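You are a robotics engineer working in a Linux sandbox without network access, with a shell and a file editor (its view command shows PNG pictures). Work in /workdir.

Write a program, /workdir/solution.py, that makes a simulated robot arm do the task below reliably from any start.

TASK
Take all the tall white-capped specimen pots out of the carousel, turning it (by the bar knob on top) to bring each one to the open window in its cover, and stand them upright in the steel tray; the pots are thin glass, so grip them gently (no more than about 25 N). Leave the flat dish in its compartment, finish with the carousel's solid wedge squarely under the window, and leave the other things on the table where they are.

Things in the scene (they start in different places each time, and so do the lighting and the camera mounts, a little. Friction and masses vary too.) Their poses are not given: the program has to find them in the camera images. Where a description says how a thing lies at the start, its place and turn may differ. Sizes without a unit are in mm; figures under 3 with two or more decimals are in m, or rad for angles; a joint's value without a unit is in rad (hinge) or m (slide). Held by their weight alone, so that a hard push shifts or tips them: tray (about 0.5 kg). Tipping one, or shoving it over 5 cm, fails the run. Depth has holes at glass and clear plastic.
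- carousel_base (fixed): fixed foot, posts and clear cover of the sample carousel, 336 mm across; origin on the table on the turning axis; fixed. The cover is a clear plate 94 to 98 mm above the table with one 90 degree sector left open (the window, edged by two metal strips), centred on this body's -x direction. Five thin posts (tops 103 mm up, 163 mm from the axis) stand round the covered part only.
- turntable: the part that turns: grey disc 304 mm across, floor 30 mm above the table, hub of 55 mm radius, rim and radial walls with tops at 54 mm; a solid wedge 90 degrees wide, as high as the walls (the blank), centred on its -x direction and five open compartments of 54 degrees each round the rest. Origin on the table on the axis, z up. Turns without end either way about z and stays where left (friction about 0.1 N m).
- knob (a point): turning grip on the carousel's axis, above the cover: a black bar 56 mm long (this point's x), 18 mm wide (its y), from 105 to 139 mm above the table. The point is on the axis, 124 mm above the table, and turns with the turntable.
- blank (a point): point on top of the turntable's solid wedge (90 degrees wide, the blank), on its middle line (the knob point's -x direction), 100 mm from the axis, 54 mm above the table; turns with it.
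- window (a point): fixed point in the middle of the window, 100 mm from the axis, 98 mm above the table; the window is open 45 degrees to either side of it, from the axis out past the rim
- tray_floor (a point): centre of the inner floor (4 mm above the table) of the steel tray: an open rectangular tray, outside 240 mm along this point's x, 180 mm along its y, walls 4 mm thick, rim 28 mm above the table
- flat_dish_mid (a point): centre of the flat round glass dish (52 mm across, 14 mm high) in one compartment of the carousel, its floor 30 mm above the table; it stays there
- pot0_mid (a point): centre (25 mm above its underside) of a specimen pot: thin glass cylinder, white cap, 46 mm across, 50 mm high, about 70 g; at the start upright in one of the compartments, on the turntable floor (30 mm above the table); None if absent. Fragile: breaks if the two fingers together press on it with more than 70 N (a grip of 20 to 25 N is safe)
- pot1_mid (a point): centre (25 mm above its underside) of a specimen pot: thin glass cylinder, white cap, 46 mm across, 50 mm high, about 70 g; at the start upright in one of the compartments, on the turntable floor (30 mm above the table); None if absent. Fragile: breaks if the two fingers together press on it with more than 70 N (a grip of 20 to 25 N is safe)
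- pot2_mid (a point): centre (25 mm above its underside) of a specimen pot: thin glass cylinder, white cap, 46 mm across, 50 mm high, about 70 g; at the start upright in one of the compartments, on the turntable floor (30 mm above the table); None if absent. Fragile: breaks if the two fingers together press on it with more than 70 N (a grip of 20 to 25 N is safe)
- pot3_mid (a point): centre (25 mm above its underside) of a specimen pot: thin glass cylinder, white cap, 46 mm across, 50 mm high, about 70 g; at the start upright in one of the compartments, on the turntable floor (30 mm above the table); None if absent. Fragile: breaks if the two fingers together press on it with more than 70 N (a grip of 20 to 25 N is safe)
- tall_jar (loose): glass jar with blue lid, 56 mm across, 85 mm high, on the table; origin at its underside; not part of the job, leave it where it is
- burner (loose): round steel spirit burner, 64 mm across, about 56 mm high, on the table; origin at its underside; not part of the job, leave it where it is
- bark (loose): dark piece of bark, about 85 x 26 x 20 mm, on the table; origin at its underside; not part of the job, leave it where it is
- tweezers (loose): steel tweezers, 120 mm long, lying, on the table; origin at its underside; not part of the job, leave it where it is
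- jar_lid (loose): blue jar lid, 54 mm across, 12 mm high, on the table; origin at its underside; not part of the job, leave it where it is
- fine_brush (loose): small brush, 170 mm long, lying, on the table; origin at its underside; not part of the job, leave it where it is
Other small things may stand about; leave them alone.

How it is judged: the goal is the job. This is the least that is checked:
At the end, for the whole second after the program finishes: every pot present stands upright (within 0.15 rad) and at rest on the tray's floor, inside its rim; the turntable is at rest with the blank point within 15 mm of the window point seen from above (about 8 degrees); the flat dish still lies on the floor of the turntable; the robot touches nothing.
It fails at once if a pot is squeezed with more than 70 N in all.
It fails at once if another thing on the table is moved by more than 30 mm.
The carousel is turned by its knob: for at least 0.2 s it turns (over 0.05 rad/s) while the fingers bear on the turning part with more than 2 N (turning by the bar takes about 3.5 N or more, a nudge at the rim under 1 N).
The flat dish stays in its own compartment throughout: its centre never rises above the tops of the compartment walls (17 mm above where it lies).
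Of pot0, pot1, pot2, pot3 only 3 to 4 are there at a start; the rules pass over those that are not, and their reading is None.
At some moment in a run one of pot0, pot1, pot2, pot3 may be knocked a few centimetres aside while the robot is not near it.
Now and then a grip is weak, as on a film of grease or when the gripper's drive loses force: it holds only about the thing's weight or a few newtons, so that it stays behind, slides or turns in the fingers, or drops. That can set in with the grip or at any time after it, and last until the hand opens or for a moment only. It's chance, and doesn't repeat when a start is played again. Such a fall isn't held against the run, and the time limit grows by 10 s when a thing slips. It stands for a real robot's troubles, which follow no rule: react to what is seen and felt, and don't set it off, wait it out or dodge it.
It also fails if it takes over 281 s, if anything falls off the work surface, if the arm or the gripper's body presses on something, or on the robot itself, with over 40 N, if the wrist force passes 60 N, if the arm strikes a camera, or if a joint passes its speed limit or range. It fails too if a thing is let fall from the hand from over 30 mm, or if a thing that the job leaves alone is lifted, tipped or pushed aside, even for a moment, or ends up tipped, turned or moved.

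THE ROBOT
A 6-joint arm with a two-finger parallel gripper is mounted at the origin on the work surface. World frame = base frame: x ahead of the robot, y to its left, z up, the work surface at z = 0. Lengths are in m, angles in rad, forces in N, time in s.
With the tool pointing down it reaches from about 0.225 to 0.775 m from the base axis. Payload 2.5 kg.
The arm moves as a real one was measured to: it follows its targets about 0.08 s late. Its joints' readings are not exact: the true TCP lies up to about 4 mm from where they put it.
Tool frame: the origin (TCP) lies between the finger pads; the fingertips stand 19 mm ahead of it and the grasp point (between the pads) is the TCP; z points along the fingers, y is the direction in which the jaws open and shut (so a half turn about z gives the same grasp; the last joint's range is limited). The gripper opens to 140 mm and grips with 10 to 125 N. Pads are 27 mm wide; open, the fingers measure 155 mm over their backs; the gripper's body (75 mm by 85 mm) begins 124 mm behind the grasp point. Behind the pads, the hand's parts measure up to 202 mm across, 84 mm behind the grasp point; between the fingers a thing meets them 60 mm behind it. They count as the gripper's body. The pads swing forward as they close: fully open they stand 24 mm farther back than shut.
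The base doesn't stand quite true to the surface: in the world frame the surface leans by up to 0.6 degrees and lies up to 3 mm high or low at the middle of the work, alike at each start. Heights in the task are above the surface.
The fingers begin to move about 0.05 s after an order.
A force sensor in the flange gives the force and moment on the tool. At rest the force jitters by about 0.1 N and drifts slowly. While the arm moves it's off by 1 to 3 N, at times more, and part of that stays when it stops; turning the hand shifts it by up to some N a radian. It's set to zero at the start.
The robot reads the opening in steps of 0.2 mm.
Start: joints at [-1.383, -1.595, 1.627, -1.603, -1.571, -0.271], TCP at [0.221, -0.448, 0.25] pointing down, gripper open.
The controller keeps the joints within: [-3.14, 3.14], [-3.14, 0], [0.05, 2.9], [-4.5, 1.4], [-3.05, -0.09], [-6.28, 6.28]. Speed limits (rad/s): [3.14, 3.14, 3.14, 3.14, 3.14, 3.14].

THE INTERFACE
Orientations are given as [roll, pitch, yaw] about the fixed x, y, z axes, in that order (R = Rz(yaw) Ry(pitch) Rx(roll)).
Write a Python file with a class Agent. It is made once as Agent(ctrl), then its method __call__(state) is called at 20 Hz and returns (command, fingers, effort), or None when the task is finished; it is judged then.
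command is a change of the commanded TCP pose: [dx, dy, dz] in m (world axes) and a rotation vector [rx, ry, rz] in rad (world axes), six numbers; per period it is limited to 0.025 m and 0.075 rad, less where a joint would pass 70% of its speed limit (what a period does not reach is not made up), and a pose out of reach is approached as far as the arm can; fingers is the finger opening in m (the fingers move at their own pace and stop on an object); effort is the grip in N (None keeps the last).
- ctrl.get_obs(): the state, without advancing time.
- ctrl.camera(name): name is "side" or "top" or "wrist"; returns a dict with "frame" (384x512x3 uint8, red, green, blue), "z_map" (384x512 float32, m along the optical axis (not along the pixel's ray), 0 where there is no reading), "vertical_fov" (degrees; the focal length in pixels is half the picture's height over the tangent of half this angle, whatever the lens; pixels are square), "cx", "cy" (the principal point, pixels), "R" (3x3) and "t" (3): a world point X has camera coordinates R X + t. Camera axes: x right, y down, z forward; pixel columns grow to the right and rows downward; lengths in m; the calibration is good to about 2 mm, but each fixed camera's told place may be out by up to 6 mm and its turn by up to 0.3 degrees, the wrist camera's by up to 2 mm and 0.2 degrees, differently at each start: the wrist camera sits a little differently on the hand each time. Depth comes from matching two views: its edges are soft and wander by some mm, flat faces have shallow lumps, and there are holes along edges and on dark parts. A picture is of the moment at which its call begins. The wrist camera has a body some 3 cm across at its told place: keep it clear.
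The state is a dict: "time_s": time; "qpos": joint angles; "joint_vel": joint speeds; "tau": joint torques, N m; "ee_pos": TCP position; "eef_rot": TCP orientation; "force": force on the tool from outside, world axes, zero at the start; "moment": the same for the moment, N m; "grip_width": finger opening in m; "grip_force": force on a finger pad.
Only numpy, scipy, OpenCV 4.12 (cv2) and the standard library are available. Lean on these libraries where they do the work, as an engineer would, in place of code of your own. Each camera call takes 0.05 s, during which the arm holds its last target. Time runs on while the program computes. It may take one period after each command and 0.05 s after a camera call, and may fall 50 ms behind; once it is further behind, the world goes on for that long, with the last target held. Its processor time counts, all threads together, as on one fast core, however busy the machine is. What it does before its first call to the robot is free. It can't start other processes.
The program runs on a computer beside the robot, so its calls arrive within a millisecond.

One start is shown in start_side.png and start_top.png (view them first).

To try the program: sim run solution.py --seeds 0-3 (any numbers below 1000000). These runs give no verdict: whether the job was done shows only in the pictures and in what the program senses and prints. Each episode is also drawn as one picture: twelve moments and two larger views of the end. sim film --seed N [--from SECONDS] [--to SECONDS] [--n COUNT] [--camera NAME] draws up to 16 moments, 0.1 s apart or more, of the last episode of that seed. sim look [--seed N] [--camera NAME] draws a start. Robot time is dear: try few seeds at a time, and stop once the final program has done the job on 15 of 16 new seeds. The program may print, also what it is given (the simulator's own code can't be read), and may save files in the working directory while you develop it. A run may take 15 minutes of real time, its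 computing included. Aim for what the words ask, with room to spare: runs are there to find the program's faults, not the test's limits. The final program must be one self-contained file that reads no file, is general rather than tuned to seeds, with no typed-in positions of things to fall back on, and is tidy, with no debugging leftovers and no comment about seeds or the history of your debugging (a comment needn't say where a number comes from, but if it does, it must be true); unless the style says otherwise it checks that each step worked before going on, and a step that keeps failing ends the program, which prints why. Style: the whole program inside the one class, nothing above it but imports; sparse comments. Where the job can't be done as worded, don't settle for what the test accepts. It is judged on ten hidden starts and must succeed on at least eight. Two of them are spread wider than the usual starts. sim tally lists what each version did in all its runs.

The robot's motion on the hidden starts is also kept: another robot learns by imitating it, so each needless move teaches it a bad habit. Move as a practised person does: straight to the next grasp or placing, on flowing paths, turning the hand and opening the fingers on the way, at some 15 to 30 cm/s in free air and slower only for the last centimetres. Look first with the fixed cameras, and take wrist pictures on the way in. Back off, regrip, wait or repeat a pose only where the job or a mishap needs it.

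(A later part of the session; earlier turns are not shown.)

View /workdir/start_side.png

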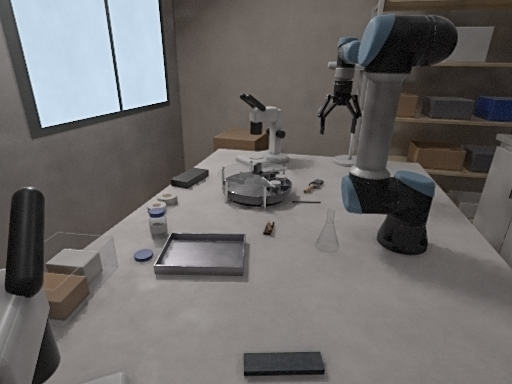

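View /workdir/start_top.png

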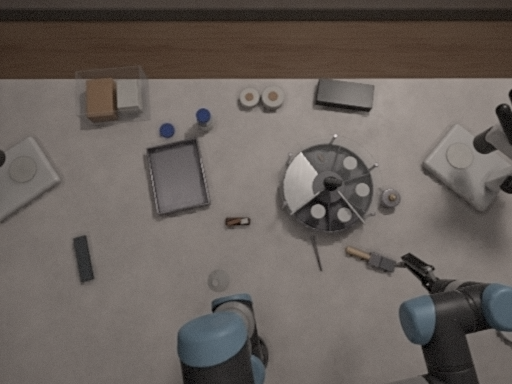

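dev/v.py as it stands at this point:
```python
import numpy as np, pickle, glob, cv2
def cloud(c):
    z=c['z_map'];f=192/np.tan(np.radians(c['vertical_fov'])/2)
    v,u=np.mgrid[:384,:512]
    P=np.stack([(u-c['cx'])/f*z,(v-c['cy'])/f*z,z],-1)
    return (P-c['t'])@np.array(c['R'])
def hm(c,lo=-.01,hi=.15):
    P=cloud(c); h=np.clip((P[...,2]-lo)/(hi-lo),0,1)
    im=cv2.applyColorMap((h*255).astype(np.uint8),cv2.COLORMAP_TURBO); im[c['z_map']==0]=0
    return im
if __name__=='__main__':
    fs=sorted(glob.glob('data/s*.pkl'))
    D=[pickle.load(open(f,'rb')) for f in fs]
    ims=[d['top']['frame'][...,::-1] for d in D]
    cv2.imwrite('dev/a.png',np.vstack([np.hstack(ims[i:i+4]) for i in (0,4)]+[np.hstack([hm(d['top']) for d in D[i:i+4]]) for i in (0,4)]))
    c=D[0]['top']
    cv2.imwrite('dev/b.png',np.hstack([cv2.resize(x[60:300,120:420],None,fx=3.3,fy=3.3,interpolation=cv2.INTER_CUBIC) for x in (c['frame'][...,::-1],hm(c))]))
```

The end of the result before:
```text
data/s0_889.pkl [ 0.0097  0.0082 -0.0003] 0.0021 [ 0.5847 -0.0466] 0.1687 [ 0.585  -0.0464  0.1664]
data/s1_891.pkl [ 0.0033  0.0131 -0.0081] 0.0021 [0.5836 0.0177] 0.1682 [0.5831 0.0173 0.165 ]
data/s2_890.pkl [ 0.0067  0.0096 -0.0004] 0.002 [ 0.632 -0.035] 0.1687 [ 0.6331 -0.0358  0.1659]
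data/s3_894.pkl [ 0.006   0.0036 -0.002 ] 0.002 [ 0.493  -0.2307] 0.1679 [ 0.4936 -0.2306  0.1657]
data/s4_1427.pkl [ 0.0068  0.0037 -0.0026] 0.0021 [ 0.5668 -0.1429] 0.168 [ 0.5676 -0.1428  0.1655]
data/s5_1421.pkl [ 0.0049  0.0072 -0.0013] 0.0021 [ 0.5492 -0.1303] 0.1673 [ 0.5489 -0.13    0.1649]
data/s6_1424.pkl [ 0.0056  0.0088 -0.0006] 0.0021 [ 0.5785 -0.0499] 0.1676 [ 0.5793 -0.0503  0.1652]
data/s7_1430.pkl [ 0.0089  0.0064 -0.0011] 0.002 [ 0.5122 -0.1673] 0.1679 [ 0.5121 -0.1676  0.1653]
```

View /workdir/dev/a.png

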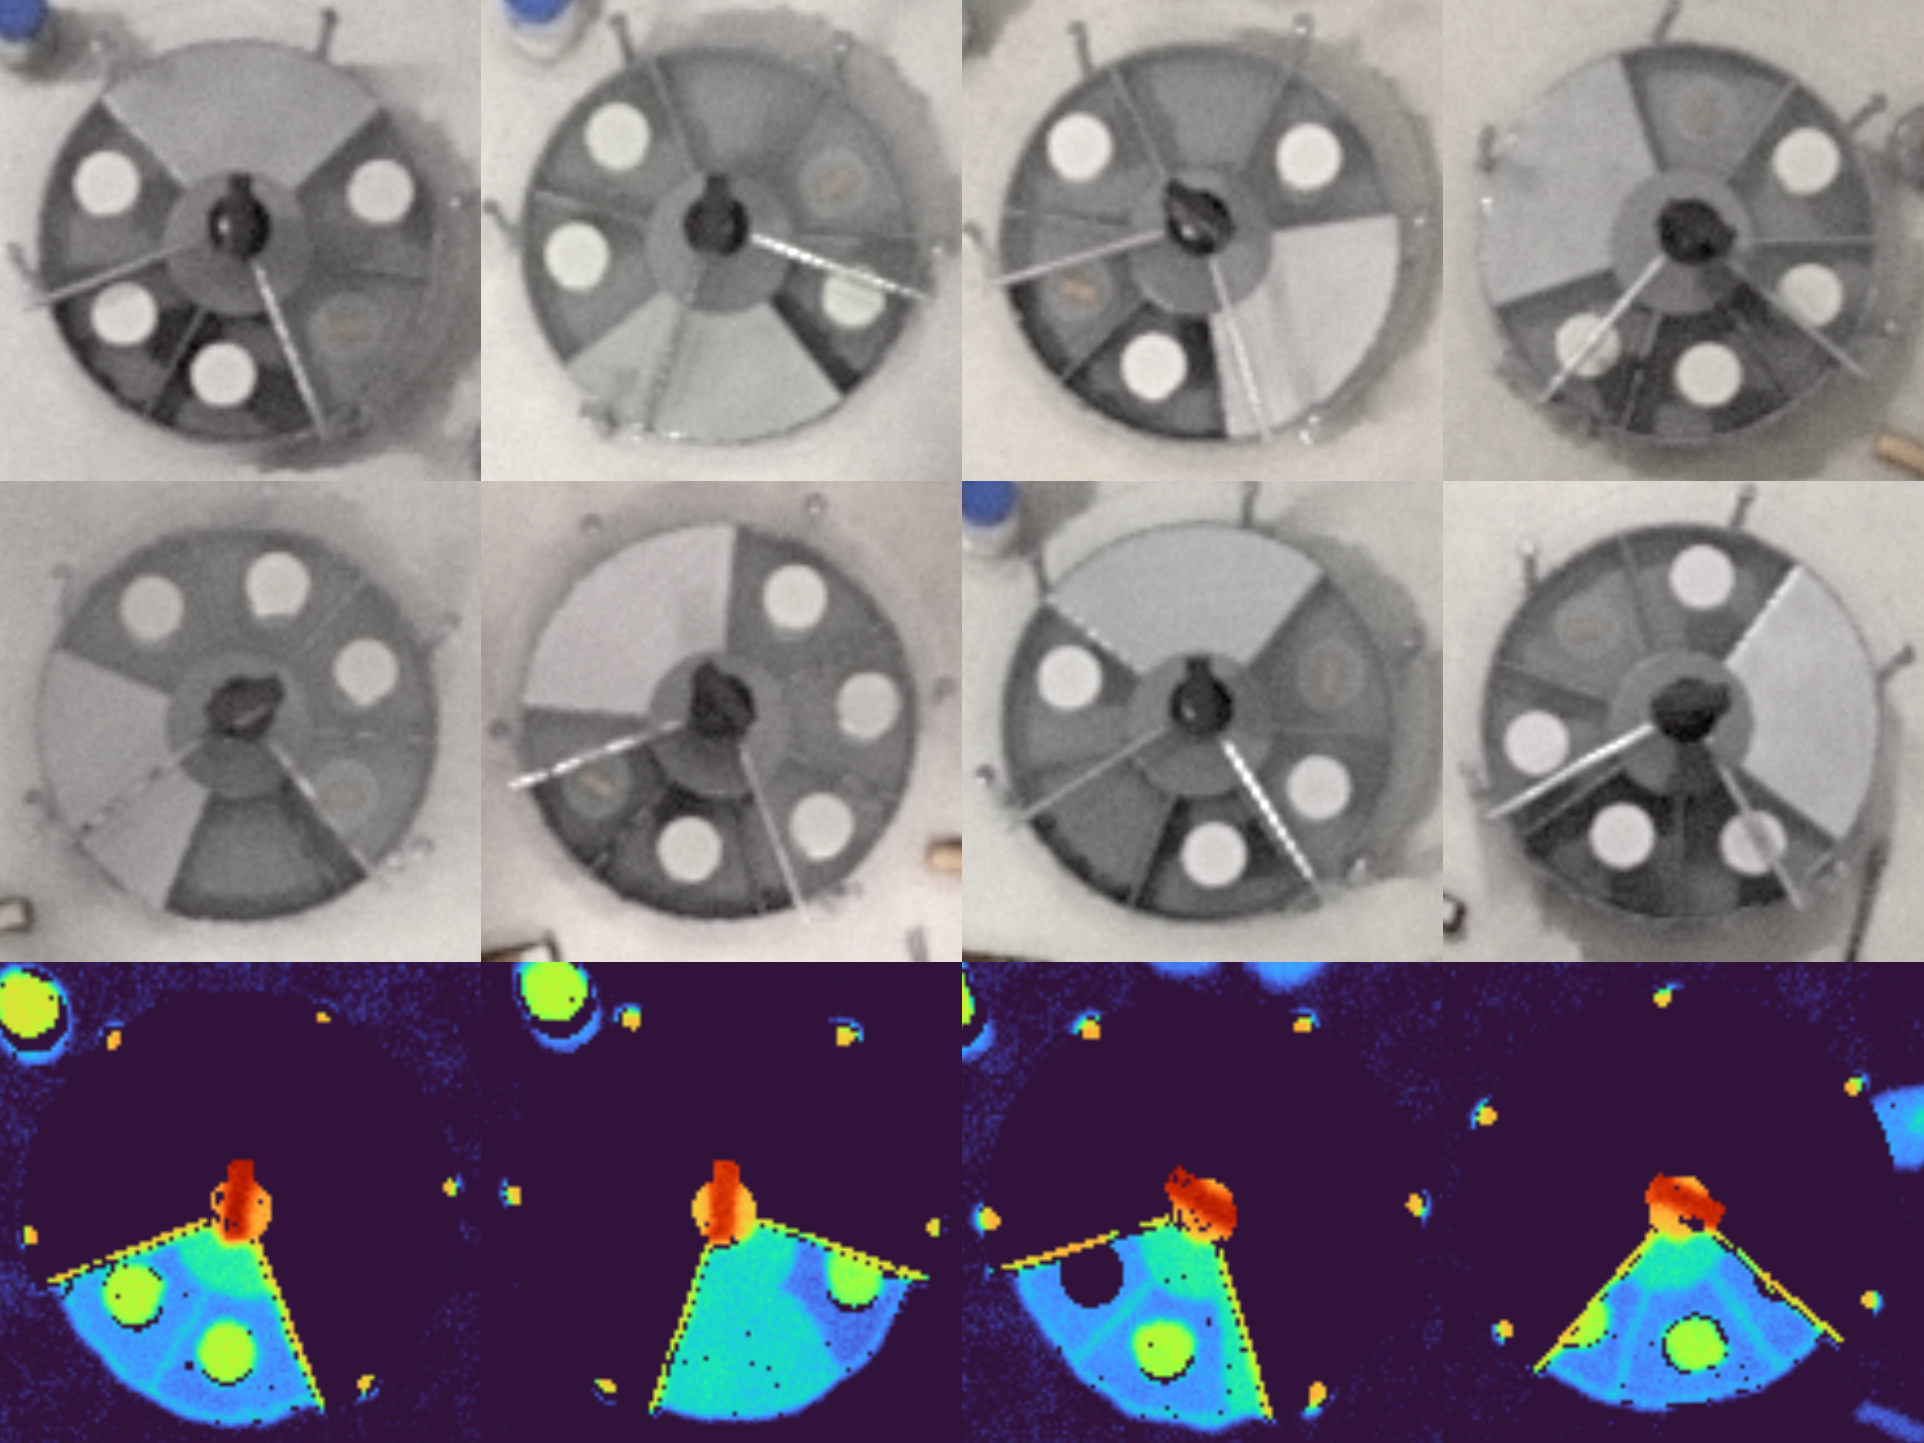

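```bash
cd /workdir; cat > dev/ex.py <<'E'
import numpy as np, pickle, cv2
from scipy.spatial.transform import Rotation as Ro
class Agent:
    def __init__(s, ctrl):
        s.c=ctrl; s.g=s.run(); s.w=.14; s.log=[]; s.pics=[]
    def __call__(s, st):
        s.st=st; s.log.append((st,s.w))
        r=next(s.g,None)
        if r is None: pickle.dump((s.log,s.pics),open('/workdir/data/ex.pkl','wb'))
        return r
    def pic(s,tag,n='wrist'):
        s.pics.append((tag,s.c.get_obs(),s.c.camera(n)))
    def go(s,p,T,pics=()):
        d=np.array(p)-s.p; n=int(T*20); prev=0
        for i in range(1,n+1):
            f=(1-np.cos(np.pi*i/n))/2; e=d*(f-prev); prev=f
            if i in pics: s.pic('mv')
            yield [*e[:3],0,0,e[3]],s.w,20
        s.p=np.array(p,float)
    def wait(s,T):
        yield from s.go(s.p,T)
    def run(s):
        s.p=np.r_[s.st['ee_pos'],s.st['eef_rot'][2]]
        s.pic('top','top')
        C=np.array([.5847,-.0466]); yaw=0.
        s.w=.05
        yield from s.go([*C,.21,yaw],2.6,(35,42,48))
        yield from s.wait(.3); s.pic('knob'); s.pic('top','top'); s.pic('side','side')
        yield from s.go([*C,.135,yaw],.8,(8,))
        yield from s.wait(.3); s.pic('knob2')
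        s.w=0
        yield from s.wait(1.); s.pic('grip')
        yield from s.go([*C,.135,yaw-.45],1)
        yield from s.wait(.5); s.pic('turned')
        s.w=.05
        yield from s.wait(.6)
        yield from s.go([*C,.18,yaw-.45],.6)
        W=C+.105*np.array([np.cos(2.72),np.sin(2.72)])
        s.w=.07
        yield from s.go([*W,.17,-.42],1.,(10,16))
        yield from s.wait(.3); s.pic('pot'); s.pic('top','top'); s.pic('side','side')
        yield from s.go([.57,.25,.17,0],1.8,(20,28))
        yield from s.wait(.3); s.pic('tray'); s.pic('top','top')
E
sim run dev/ex.py --seeds 0; ls pics
cat > dev/v2.py <<'E'
import pickle,numpy as np,cv2
from v import *
log,pics=pickle.load(open('data/ex.pkl','rb'))
np.set_printoptions(precision=3,suppress=True,linewidth=200)
for st,w in log[50:150:1]: print('%.2f'%st['time_s'],st['ee_pos'],'%.3f'%st['eef_rot'][2],st['force'].round(1),st['moment'].round(2),w,st['grip_width'],round(st['grip_force'],1))
W=[p for p in pics if p[0] not in('top','side')]
print([p[0] for p in W])
ims=[p[2]['frame'][...,::-1] for p in W]+[p[2]['frame'][...,::-1] for p in pics if p[0] in('top','side')][1:]
ims=(ims+[ims[0]*0]*20)[:20]
cv2.imwrite('dev/a.png',np.vstack([np.hstack(ims[i:i+4]) for i in range(0,20,4)]))
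ims=[hm(p[2]) for p in W];ims=(ims+[ims[0]*0]*20)[:16]
cv2.imwrite('dev/b.png',np.vstack([np.hstack(ims[i:i+4]) for i in range(0,16,4)]))
E
python3 dev/v2.py
```

View /workdir/dev/a.png

View /workdir/dev/b.png

```text
seed 0: ran (13.4 s)
  peaks (forces smoothed over 0.04 s; joint_speed as a share of its limit): {'wrist_N': 3.58, 'joint_speed': 0.23}
seed 0 drawn, picture: /workdir/pics/film_9_0.png
1 run
film_9_0.png
2.70 [ 0.581 -0.051  0.21 ] -0.012 [-8.5 -2.5 -1. ] [-0.09  0.26  0.08] 0.05 0.04991 0.0
2.75 [ 0.583 -0.049  0.21 ] -0.007 [-8.3 -2.5 -0.8] [-0.07  0.24  0.07] 0.05 0.04991 0.0
2.80 [ 0.584 -0.048  0.21 ] -0.003 [-7.8 -2.8 -0.7] [-0.07  0.24  0.07] 0.05 0.04991 0.0
2.85 [ 0.584 -0.047  0.21 ] -0.001 [-8.6 -3.4 -0.1] [-0.09  0.26  0.08] 0.05 0.04991 0.0
2.90 [ 0.585 -0.047  0.21 ] -0.000 [-8.3 -3.4 -0.2] [-0.12  0.27  0.07] 0.05 0.04991 0.0
2.95 [ 0.585 -0.047  0.21 ] 0.000 [-8.6 -3.3 -0.2] [-0.12  0.29  0.07] 0.05 0.04991 0.0
3.00 [ 0.585 -0.047  0.21 ] 0.000 [-8.5 -3.7 -0.2] [-0.12  0.28  0.08] 0.05 0.04991 0.0
3.05 [ 0.585 -0.047  0.21 ] 0.000 [-8.4 -3.4 -0.3] [-0.13  0.27  0.07] 0.05 0.04991 0.0
3.10 [ 0.585 -0.047  0.21 ] 0.000 [-8.4 -3.1 -0.2] [-0.13  0.29  0.08] 0.05 0.04991 0.0
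3.30 [ 0.585 -0.047  0.21 ] 0.000 [-8.4 -3.3 -0.2] [-0.13  0.28  0.07] 0.05 0.04991 0.0
3.35 [ 0.585 -0.047  0.209] -0.000 [-8.6 -3.6  0.8] [-0.13  0.28  0.08] 0.05 0.04991 0.0
3.40 [ 0.585 -0.047  0.208] 0.000 [-9.  -3.4  0.9] [-0.12  0.29  0.07] 0.05 0.04991 0.0
3.45 [ 0.585 -0.047  0.205] 0.000 [-9.  -3.   1.3] [-0.11  0.29  0.08] 0.05 0.04991 0.0
3.50 [ 0.585 -0.047  0.201] 0.000 [-8.4 -2.3  0.3] [-0.09  0.3   0.08] 0.05 0.04991 0.0
3.55 [ 0.585 -0.047  0.196] 0.000 [-8.4 -3.4 -0.2] [-0.11  0.31  0.08] 0.05 0.04991 0.0
3.60 [ 0.585 -0.047  0.189] 0.000 [-9.1 -3.1 -0.8] [-0.13  0.28  0.09] 0.05 0.04991 0.0
3.70 [ 0.585 -0.047  0.18 ] -0.000 [-8.7 -3.1  1.3] [-0.11  0.3   0.08] 0.05 0.04991 0.0
3.75 [ 0.585 -0.047  0.175] 0.000 [-8.5 -2.8  0.4] [-0.11  0.27  0.07] 0.05 0.04991 0.0
3.80 [ 0.585 -0.047  0.168] 0.000 [-8.2 -3.6  0.7] [-0.12  0.29  0.08] 0.05 0.04991 0.0
3.85 [ 0.585 -0.047  0.161] 0.000 [-8.2 -3.4  0.2] [-0.13  0.3   0.07] 0.05 0.04991 0.0
3.90 [ 0.585 -0.047  0.154] -0.000 [-8.2 -3.5 -1.2] [-0.11  0.29  0.07] 0.05 0.04991 0.0
3.95 [ 0.585 -0.047  0.148] -0.000 [-8.7 -2.7 -0.9] [-0.11  0.3   0.08] 0.05 0.04991 0.0
4.00 [ 0.585 -0.047  0.143] -0.000 [-9.4 -2.2 -0.7] [-0.1   0.28  0.08] 0.05 0.04991 0.0
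4.05 [ 0.585 -0.047  0.139] -0.000 [-8.4 -2.7 -0.9] [-0.11  0.29  0.08] 0.05 0.04991 0.0
4.10 [ 0.585 -0.047  0.137] -0.000 [-8.4 -3.2 -0.9] [-0.11  0.28  0.07] 0.05 0.04991 0.0
4.15 [ 0.585 -0.047  0.135] -0.000 [-8.5 -2.8 -0.6] [-0.1   0.28  0.07] 0.05 0.04991 0.0
4.20 [ 0.585 -0.047  0.135] -0.000 [-8.3 -2.7 -0. ] [-0.1   0.28  0.07] 0.05 0.04991 0.0
4.25 [ 0.585 -0.047  0.135] -0.000 [-8.1 -2.8  0.1] [-0.11  0.27  0.07] 0.05 0.04991 0.0
4.30 [ 0.585 -0.047  0.135] -0.000 [-8.2 -2.8  0. ] [-0.11  0.27  0.07] 0.05 0.04991 0.0
4.35 [ 0.585 -0.047  0.135] -0.000 [-8.2 -3.  -0.1] [-0.11  0.28  0.07] 0.05 0.04991 0.0
4.40 [ 0.585 -0.047  0.135] -0.000 [-8.5 -2.8 -0. ] [-0.12  0.27  0.07] 0.05 0.04991 0.0
4.50 [ 0.585 -0.047  0.135] -0.000 [-8.1 -2.8 -0.2] [-0.12  0.28  0.07] 0 0.04991 0.0
4.55 [ 0.585 -0.047  0.135] 0.000 [-8.2 -2.7 -0.1] [-0.11  0.28  0.07] 0 0.04002 0.0
4.60 [ 0.585 -0.047  0.135] -0.000 [-8.1 -2.7 -0.3] [-0.12  0.28  0.07] 0 0.0276 0.0
4.65 [ 0.585 -0.047  0.135] -0.000 [-8.1 -2.6 -0.2] [-0.11  0.28  0.07] 0 0.01518 0.0
4.70 [ 0.585 -0.047  0.135] -0.000 [-8.4 -2.6 -0.1] [-0.11  0.27  0.06] 0 0.0027600000000000003 0.0
4.75 [ 0.585 -0.047  0.135] -0.000 [-8.2 -3.   0.1] [-0.1   0.28  0.07] 0 0.0 0.0
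4.80 [ 0.585 -0.047  0.135] -0.000 [-8.1 -2.7 -0.3] [-0.12  0.28  0.07] 0 0.0 0.0
4.85 [ 0.585 -0.047  0.135] -0.000 [-8.2 -3.  -0.3] [-0.11  0.28  0.06] 0 0.0 0.0
4.90 [ 0.585 -0.047  0.135] -0.000 [-8.2 -2.7 -0.3] [-0.12  0.28  0.07] 0 0.0 0.0
4.95 [ 0.585 -0.047  0.135] -0.000 [-8.2 -2.7 -0.3] [-0.11  0.28  0.07] 0 0.0 0.0
5.00 [ 0.585 -0.047  0.135] -0.000 [-8.4 -2.7 -0.1] [-0.12  0.27  0.07] 0 0.0 0.0
5.05 [ 0.585 -0.047  0.135] -0.000 [-8.5 -2.9 -0.1] [-0.12  0.28  0.07] 0 0.0 0.0
5.10 [ 0.585 -0.047  0.135] -0.000 [-8.3 -2.9 -0.3] [-0.11  0.28  0.06] 0 0.0 0.0
5.15 [ 0.585 -0.047  0.135] -0.000 [-8.4 -2.8 -0.3] [-0.11  0.28  0.07] 0 0.0 0.0
5.20 [ 0.585 -0.047  0.135] -0.000 [-8.5 -2.8 -0.4] [-0.11  0.27  0.07] 0 0.0 0.0
5.25 [ 0.585 -0.047  0.135] -0.000 [-8.5 -3.2 -0.3] [-0.11  0.27  0.06] 0 0.0 0.0
5.30 [ 0.585 -0.047  0.135] -0.000 [-8.2 -2.7 -0.4] [-0.12  0.28  0.07] 0 0.0 0.0
5.35 [ 0.585 -0.047  0.135] -0.000 [-8.1 -2.5  0.2] [-0.12  0.28  0.08] 0 0.0 0.0
5.40 [ 0.585 -0.047  0.135] -0.000 [-8.4 -2.7 -0.4] [-0.12  0.28  0.07] 0 0.0 0.0
5.45 [ 0.585 -0.047  0.135] -0.000 [-8.3 -2.8 -0.1] [-0.12  0.27  0.08] 0 0.0 0.0
5.55 [ 0.585 -0.047  0.135] -0.000 [-8.2 -2.9  0.2] [-0.12  0.28  0.07] 0 0.0 0.0
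5.60 [ 0.585 -0.047  0.135] -0.003 [-8.6 -3.  -0.2] [-0.11  0.29  0.07] 0 0.0 0.0
5.65 [ 0.585 -0.047  0.135] -0.009 [-8.8 -2.7  0.1] [-0.11  0.29  0.09] 0 0.0 0.0
5.70 [ 0.585 -0.047  0.135] -0.021 [-8.4 -3.1 -0.2] [-0.13  0.28  0.06] 0 0.0 0.0
5.75 [ 0.585 -0.047  0.135] -0.037 [-7.9 -3.1  0.2] [-0.1   0.27  0.07] 0 0.0 0.0
5.80 [ 0.585 -0.047  0.135] -0.058 [-8.1 -2.4 -0.2] [-0.1   0.28  0.07] 0 0.0 0.0
5.85 [ 0.585 -0.047  0.135] -0.083 [-7.8 -2.3 -0.3] [-0.08  0.27  0.06] 0 0.0 0.0
5.90 [ 0.585 -0.047  0.135] -0.112 [-7.9 -3.3  0.5] [-0.1   0.25  0.06] 0 0.0 0.0
5.95 [ 0.585 -0.047  0.135] -0.143 [-6.8 -2.4  0.1] [-0.1   0.25  0.05] 0 0.0 0.0
6.00 [ 0.585 -0.047  0.135] -0.177 [-6.6 -1.2  0.4] [-0.07  0.26  0.06] 0 0.0 0.0
6.05 [ 0.585 -0.047  0.135] -0.211 [-7.5 -1.6  0.1] [-0.07  0.26  0.05] 0 0.0 0.0
6.10 [ 0.585 -0.047  0.135] -0.246 [-6.9 -0.6 -0.1] [-0.06  0.24  0.05] 0 0.0 0.0
6.15 [ 0.585 -0.047  0.135] -0.281 [-6.7 -1.1  0.3] [-0.05  0.21  0.05] 0 0.0 0.0
6.20 [ 0.585 -0.047  0.135] -0.314 [-6.3 -1.4  0.3] [-0.07  0.2   0.04] 0 0.0 0.0
6.25 [ 0.585 -0.047  0.135] -0.344 [-6.8 -1.3 -0. ] [-0.05  0.21  0.06] 0 0.0 0.0
6.30 [ 0.585 -0.047  0.135] -0.372 [-6.7 -1.2 -0. ] [-0.03  0.21  0.04] 0 0.0 0.0
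6.35 [ 0.585 -0.047  0.135] -0.397 [-6.  -0.6  0.5] [-0.03  0.19  0.04] 0 0.0 0.0
6.40 [ 0.585 -0.047  0.135] -0.417 [-5.8 -0.9 -0.1] [-0.03  0.19  0.03] 0 0.0 0.0
6.45 [ 0.585 -0.047  0.135] -0.432 [-5.9 -0.4  0.1] [-0.03  0.19  0.03] 0 0.0 0.0
6.50 [ 0.585 -0.047  0.135] -0.442 [-6.  -0.6  0.2] [-0.04  0.19  0.03] 0 0.0 0.0
6.55 [ 0.585 -0.047  0.135] -0.447 [-5.9 -0.9  0.1] [-0.03  0.19  0.04] 0 0.0 0.0
6.60 [ 0.585 -0.047  0.135] -0.449 [-5.7 -0.7  0.2] [-0.03  0.19  0.04] 0 0.0 0.0
6.65 [ 0.585 -0.047  0.135] -0.450 [-5.8 -0.6 -0. ] [-0.03  0.19  0.05] 0 0.0 0.0
6.70 [ 0.585 -0.047  0.135] -0.450 [-5.7 -0.5  0.2] [-0.02  0.19  0.04] 0 0.0 0.0
6.75 [ 0.585 -0.047  0.135] -0.450 [-5.5 -0.3  0.5] [-0.04  0.19  0.04] 0 0.0 0.0
6.80 [ 0.585 -0.047  0.135] -0.450 [-5.8 -0.4  0.4] [-0.02  0.18  0.04] 0 0.0 0.0
6.85 [ 0.585 -0.047  0.135] -0.450 [-5.6 -0.5  0.3] [-0.02  0.19  0.04] 0 0.0 0.0
6.90 [ 0.585 -0.047  0.135] -0.450 [-6.  -0.7  0.4] [-0.03  0.19  0.04] 0 0.0 0.0
6.95 [ 0.585 -0.047  0.135] -0.450 [-5.9 -0.4  0.3] [-0.02  0.19  0.04] 0 0.0 0.0
7.00 [ 0.585 -0.047  0.135] -0.450 [-5.8 -0.1  0.2] [-0.03  0.2   0.04] 0 0.0 0.0
7.10 [ 0.585 -0.047  0.135] -0.450 [-5.8 -0.2  0.1] [-0.02  0.19  0.05] 0.05 0.0 0.0
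7.15 [ 0.585 -0.047  0.135] -0.450 [-5.9 -0.5 -0.1] [-0.03  0.2   0.03] 0.05 0.00989 0.0
7.20 [ 0.585 -0.047  0.135] -0.450 [-5.7 -0.3  0. ] [-0.03  0.18  0.05] 0.05 0.02231 0.0
7.25 [ 0.585 -0.047  0.135] -0.450 [-5.9 -0.5  0.1] [-0.03  0.19  0.04] 0.05 0.03496 0.0
7.30 [ 0.585 -0.047  0.135] -0.450 [-5.7 -0.4  0.2] [-0.02  0.19  0.04] 0.05 0.04738 0.0
7.35 [ 0.585 -0.047  0.135] -0.450 [-5.6 -0.1  0.4] [-0.03  0.2   0.03] 0.05 0.04991 0.0
7.40 [ 0.585 -0.047  0.135] -0.450 [-5.7 -0.6  0.2] [-0.03  0.19  0.05] 0.05 0.04991 0.0
7.45 [ 0.585 -0.047  0.135] -0.450 [-5.6 -0.6  0.3] [-0.03  0.18  0.04] 0.05 0.04991 0.0
7.50 [ 0.585 -0.047  0.135] -0.450 [-5.7 -0.7  0.2] [-0.03  0.19  0.04] 0.05 0.04991 0.0
7.55 [ 0.585 -0.047  0.135] -0.450 [-5.8 -0.4  0.4] [-0.03  0.18  0.04] 0.05 0.04991 0.0
7.60 [ 0.585 -0.047  0.135] -0.450 [-5.8 -0.5  0.2] [-0.04  0.19  0.04] 0.05 0.04991 0.0
7.65 [ 0.585 -0.047  0.135] -0.450 [-5.7 -0.6  0.3] [-0.02  0.18  0.04] 0.05 0.04991 0.0
7.70 [ 0.585 -0.047  0.135] -0.450 [-5.8 -0.5 -0.2] [-0.03  0.2   0.04] 0.05 0.04991 0.0
7.75 [ 0.585 -0.047  0.136] -0.450 [-5.9 -0.3 -0.8] [-0.02  0.19  0.04] 0.05 0.04991 0.0
7.80 [ 0.585 -0.047  0.137] -0.450 [-5.3  0.  -1. ] [-0.02  0.18  0.04] 0.05 0.04991 0.0
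7.85 [ 0.585 -0.047  0.14 ] -0.450 [-5.1 -0.5 -0.7] [-0.04  0.17  0.03] 0.05 0.04991 0.0
7.90 [ 0.585 -0.047  0.144] -0.450 [-5.5  0.2 -0.5] [-0.02  0.18  0.04] 0.05 0.04991 0.0
7.95 [ 0.585 -0.047  0.149] -0.450 [-6.1 -0.4 -0.4] [-0.04  0.21  0.04] 0.05 0.04991 0.0
8.00 [ 0.585 -0.047  0.155] -0.450 [-6.3 -0.7 -0.2] [-0.02  0.19  0.05] 0.05 0.04991 0.0
['mv', 'mv', 'mv', 'knob', 'mv', 'knob2', 'grip', 'turned', 'mv', 'mv', 'pot', 'mv', 'mv', 'tray']
```

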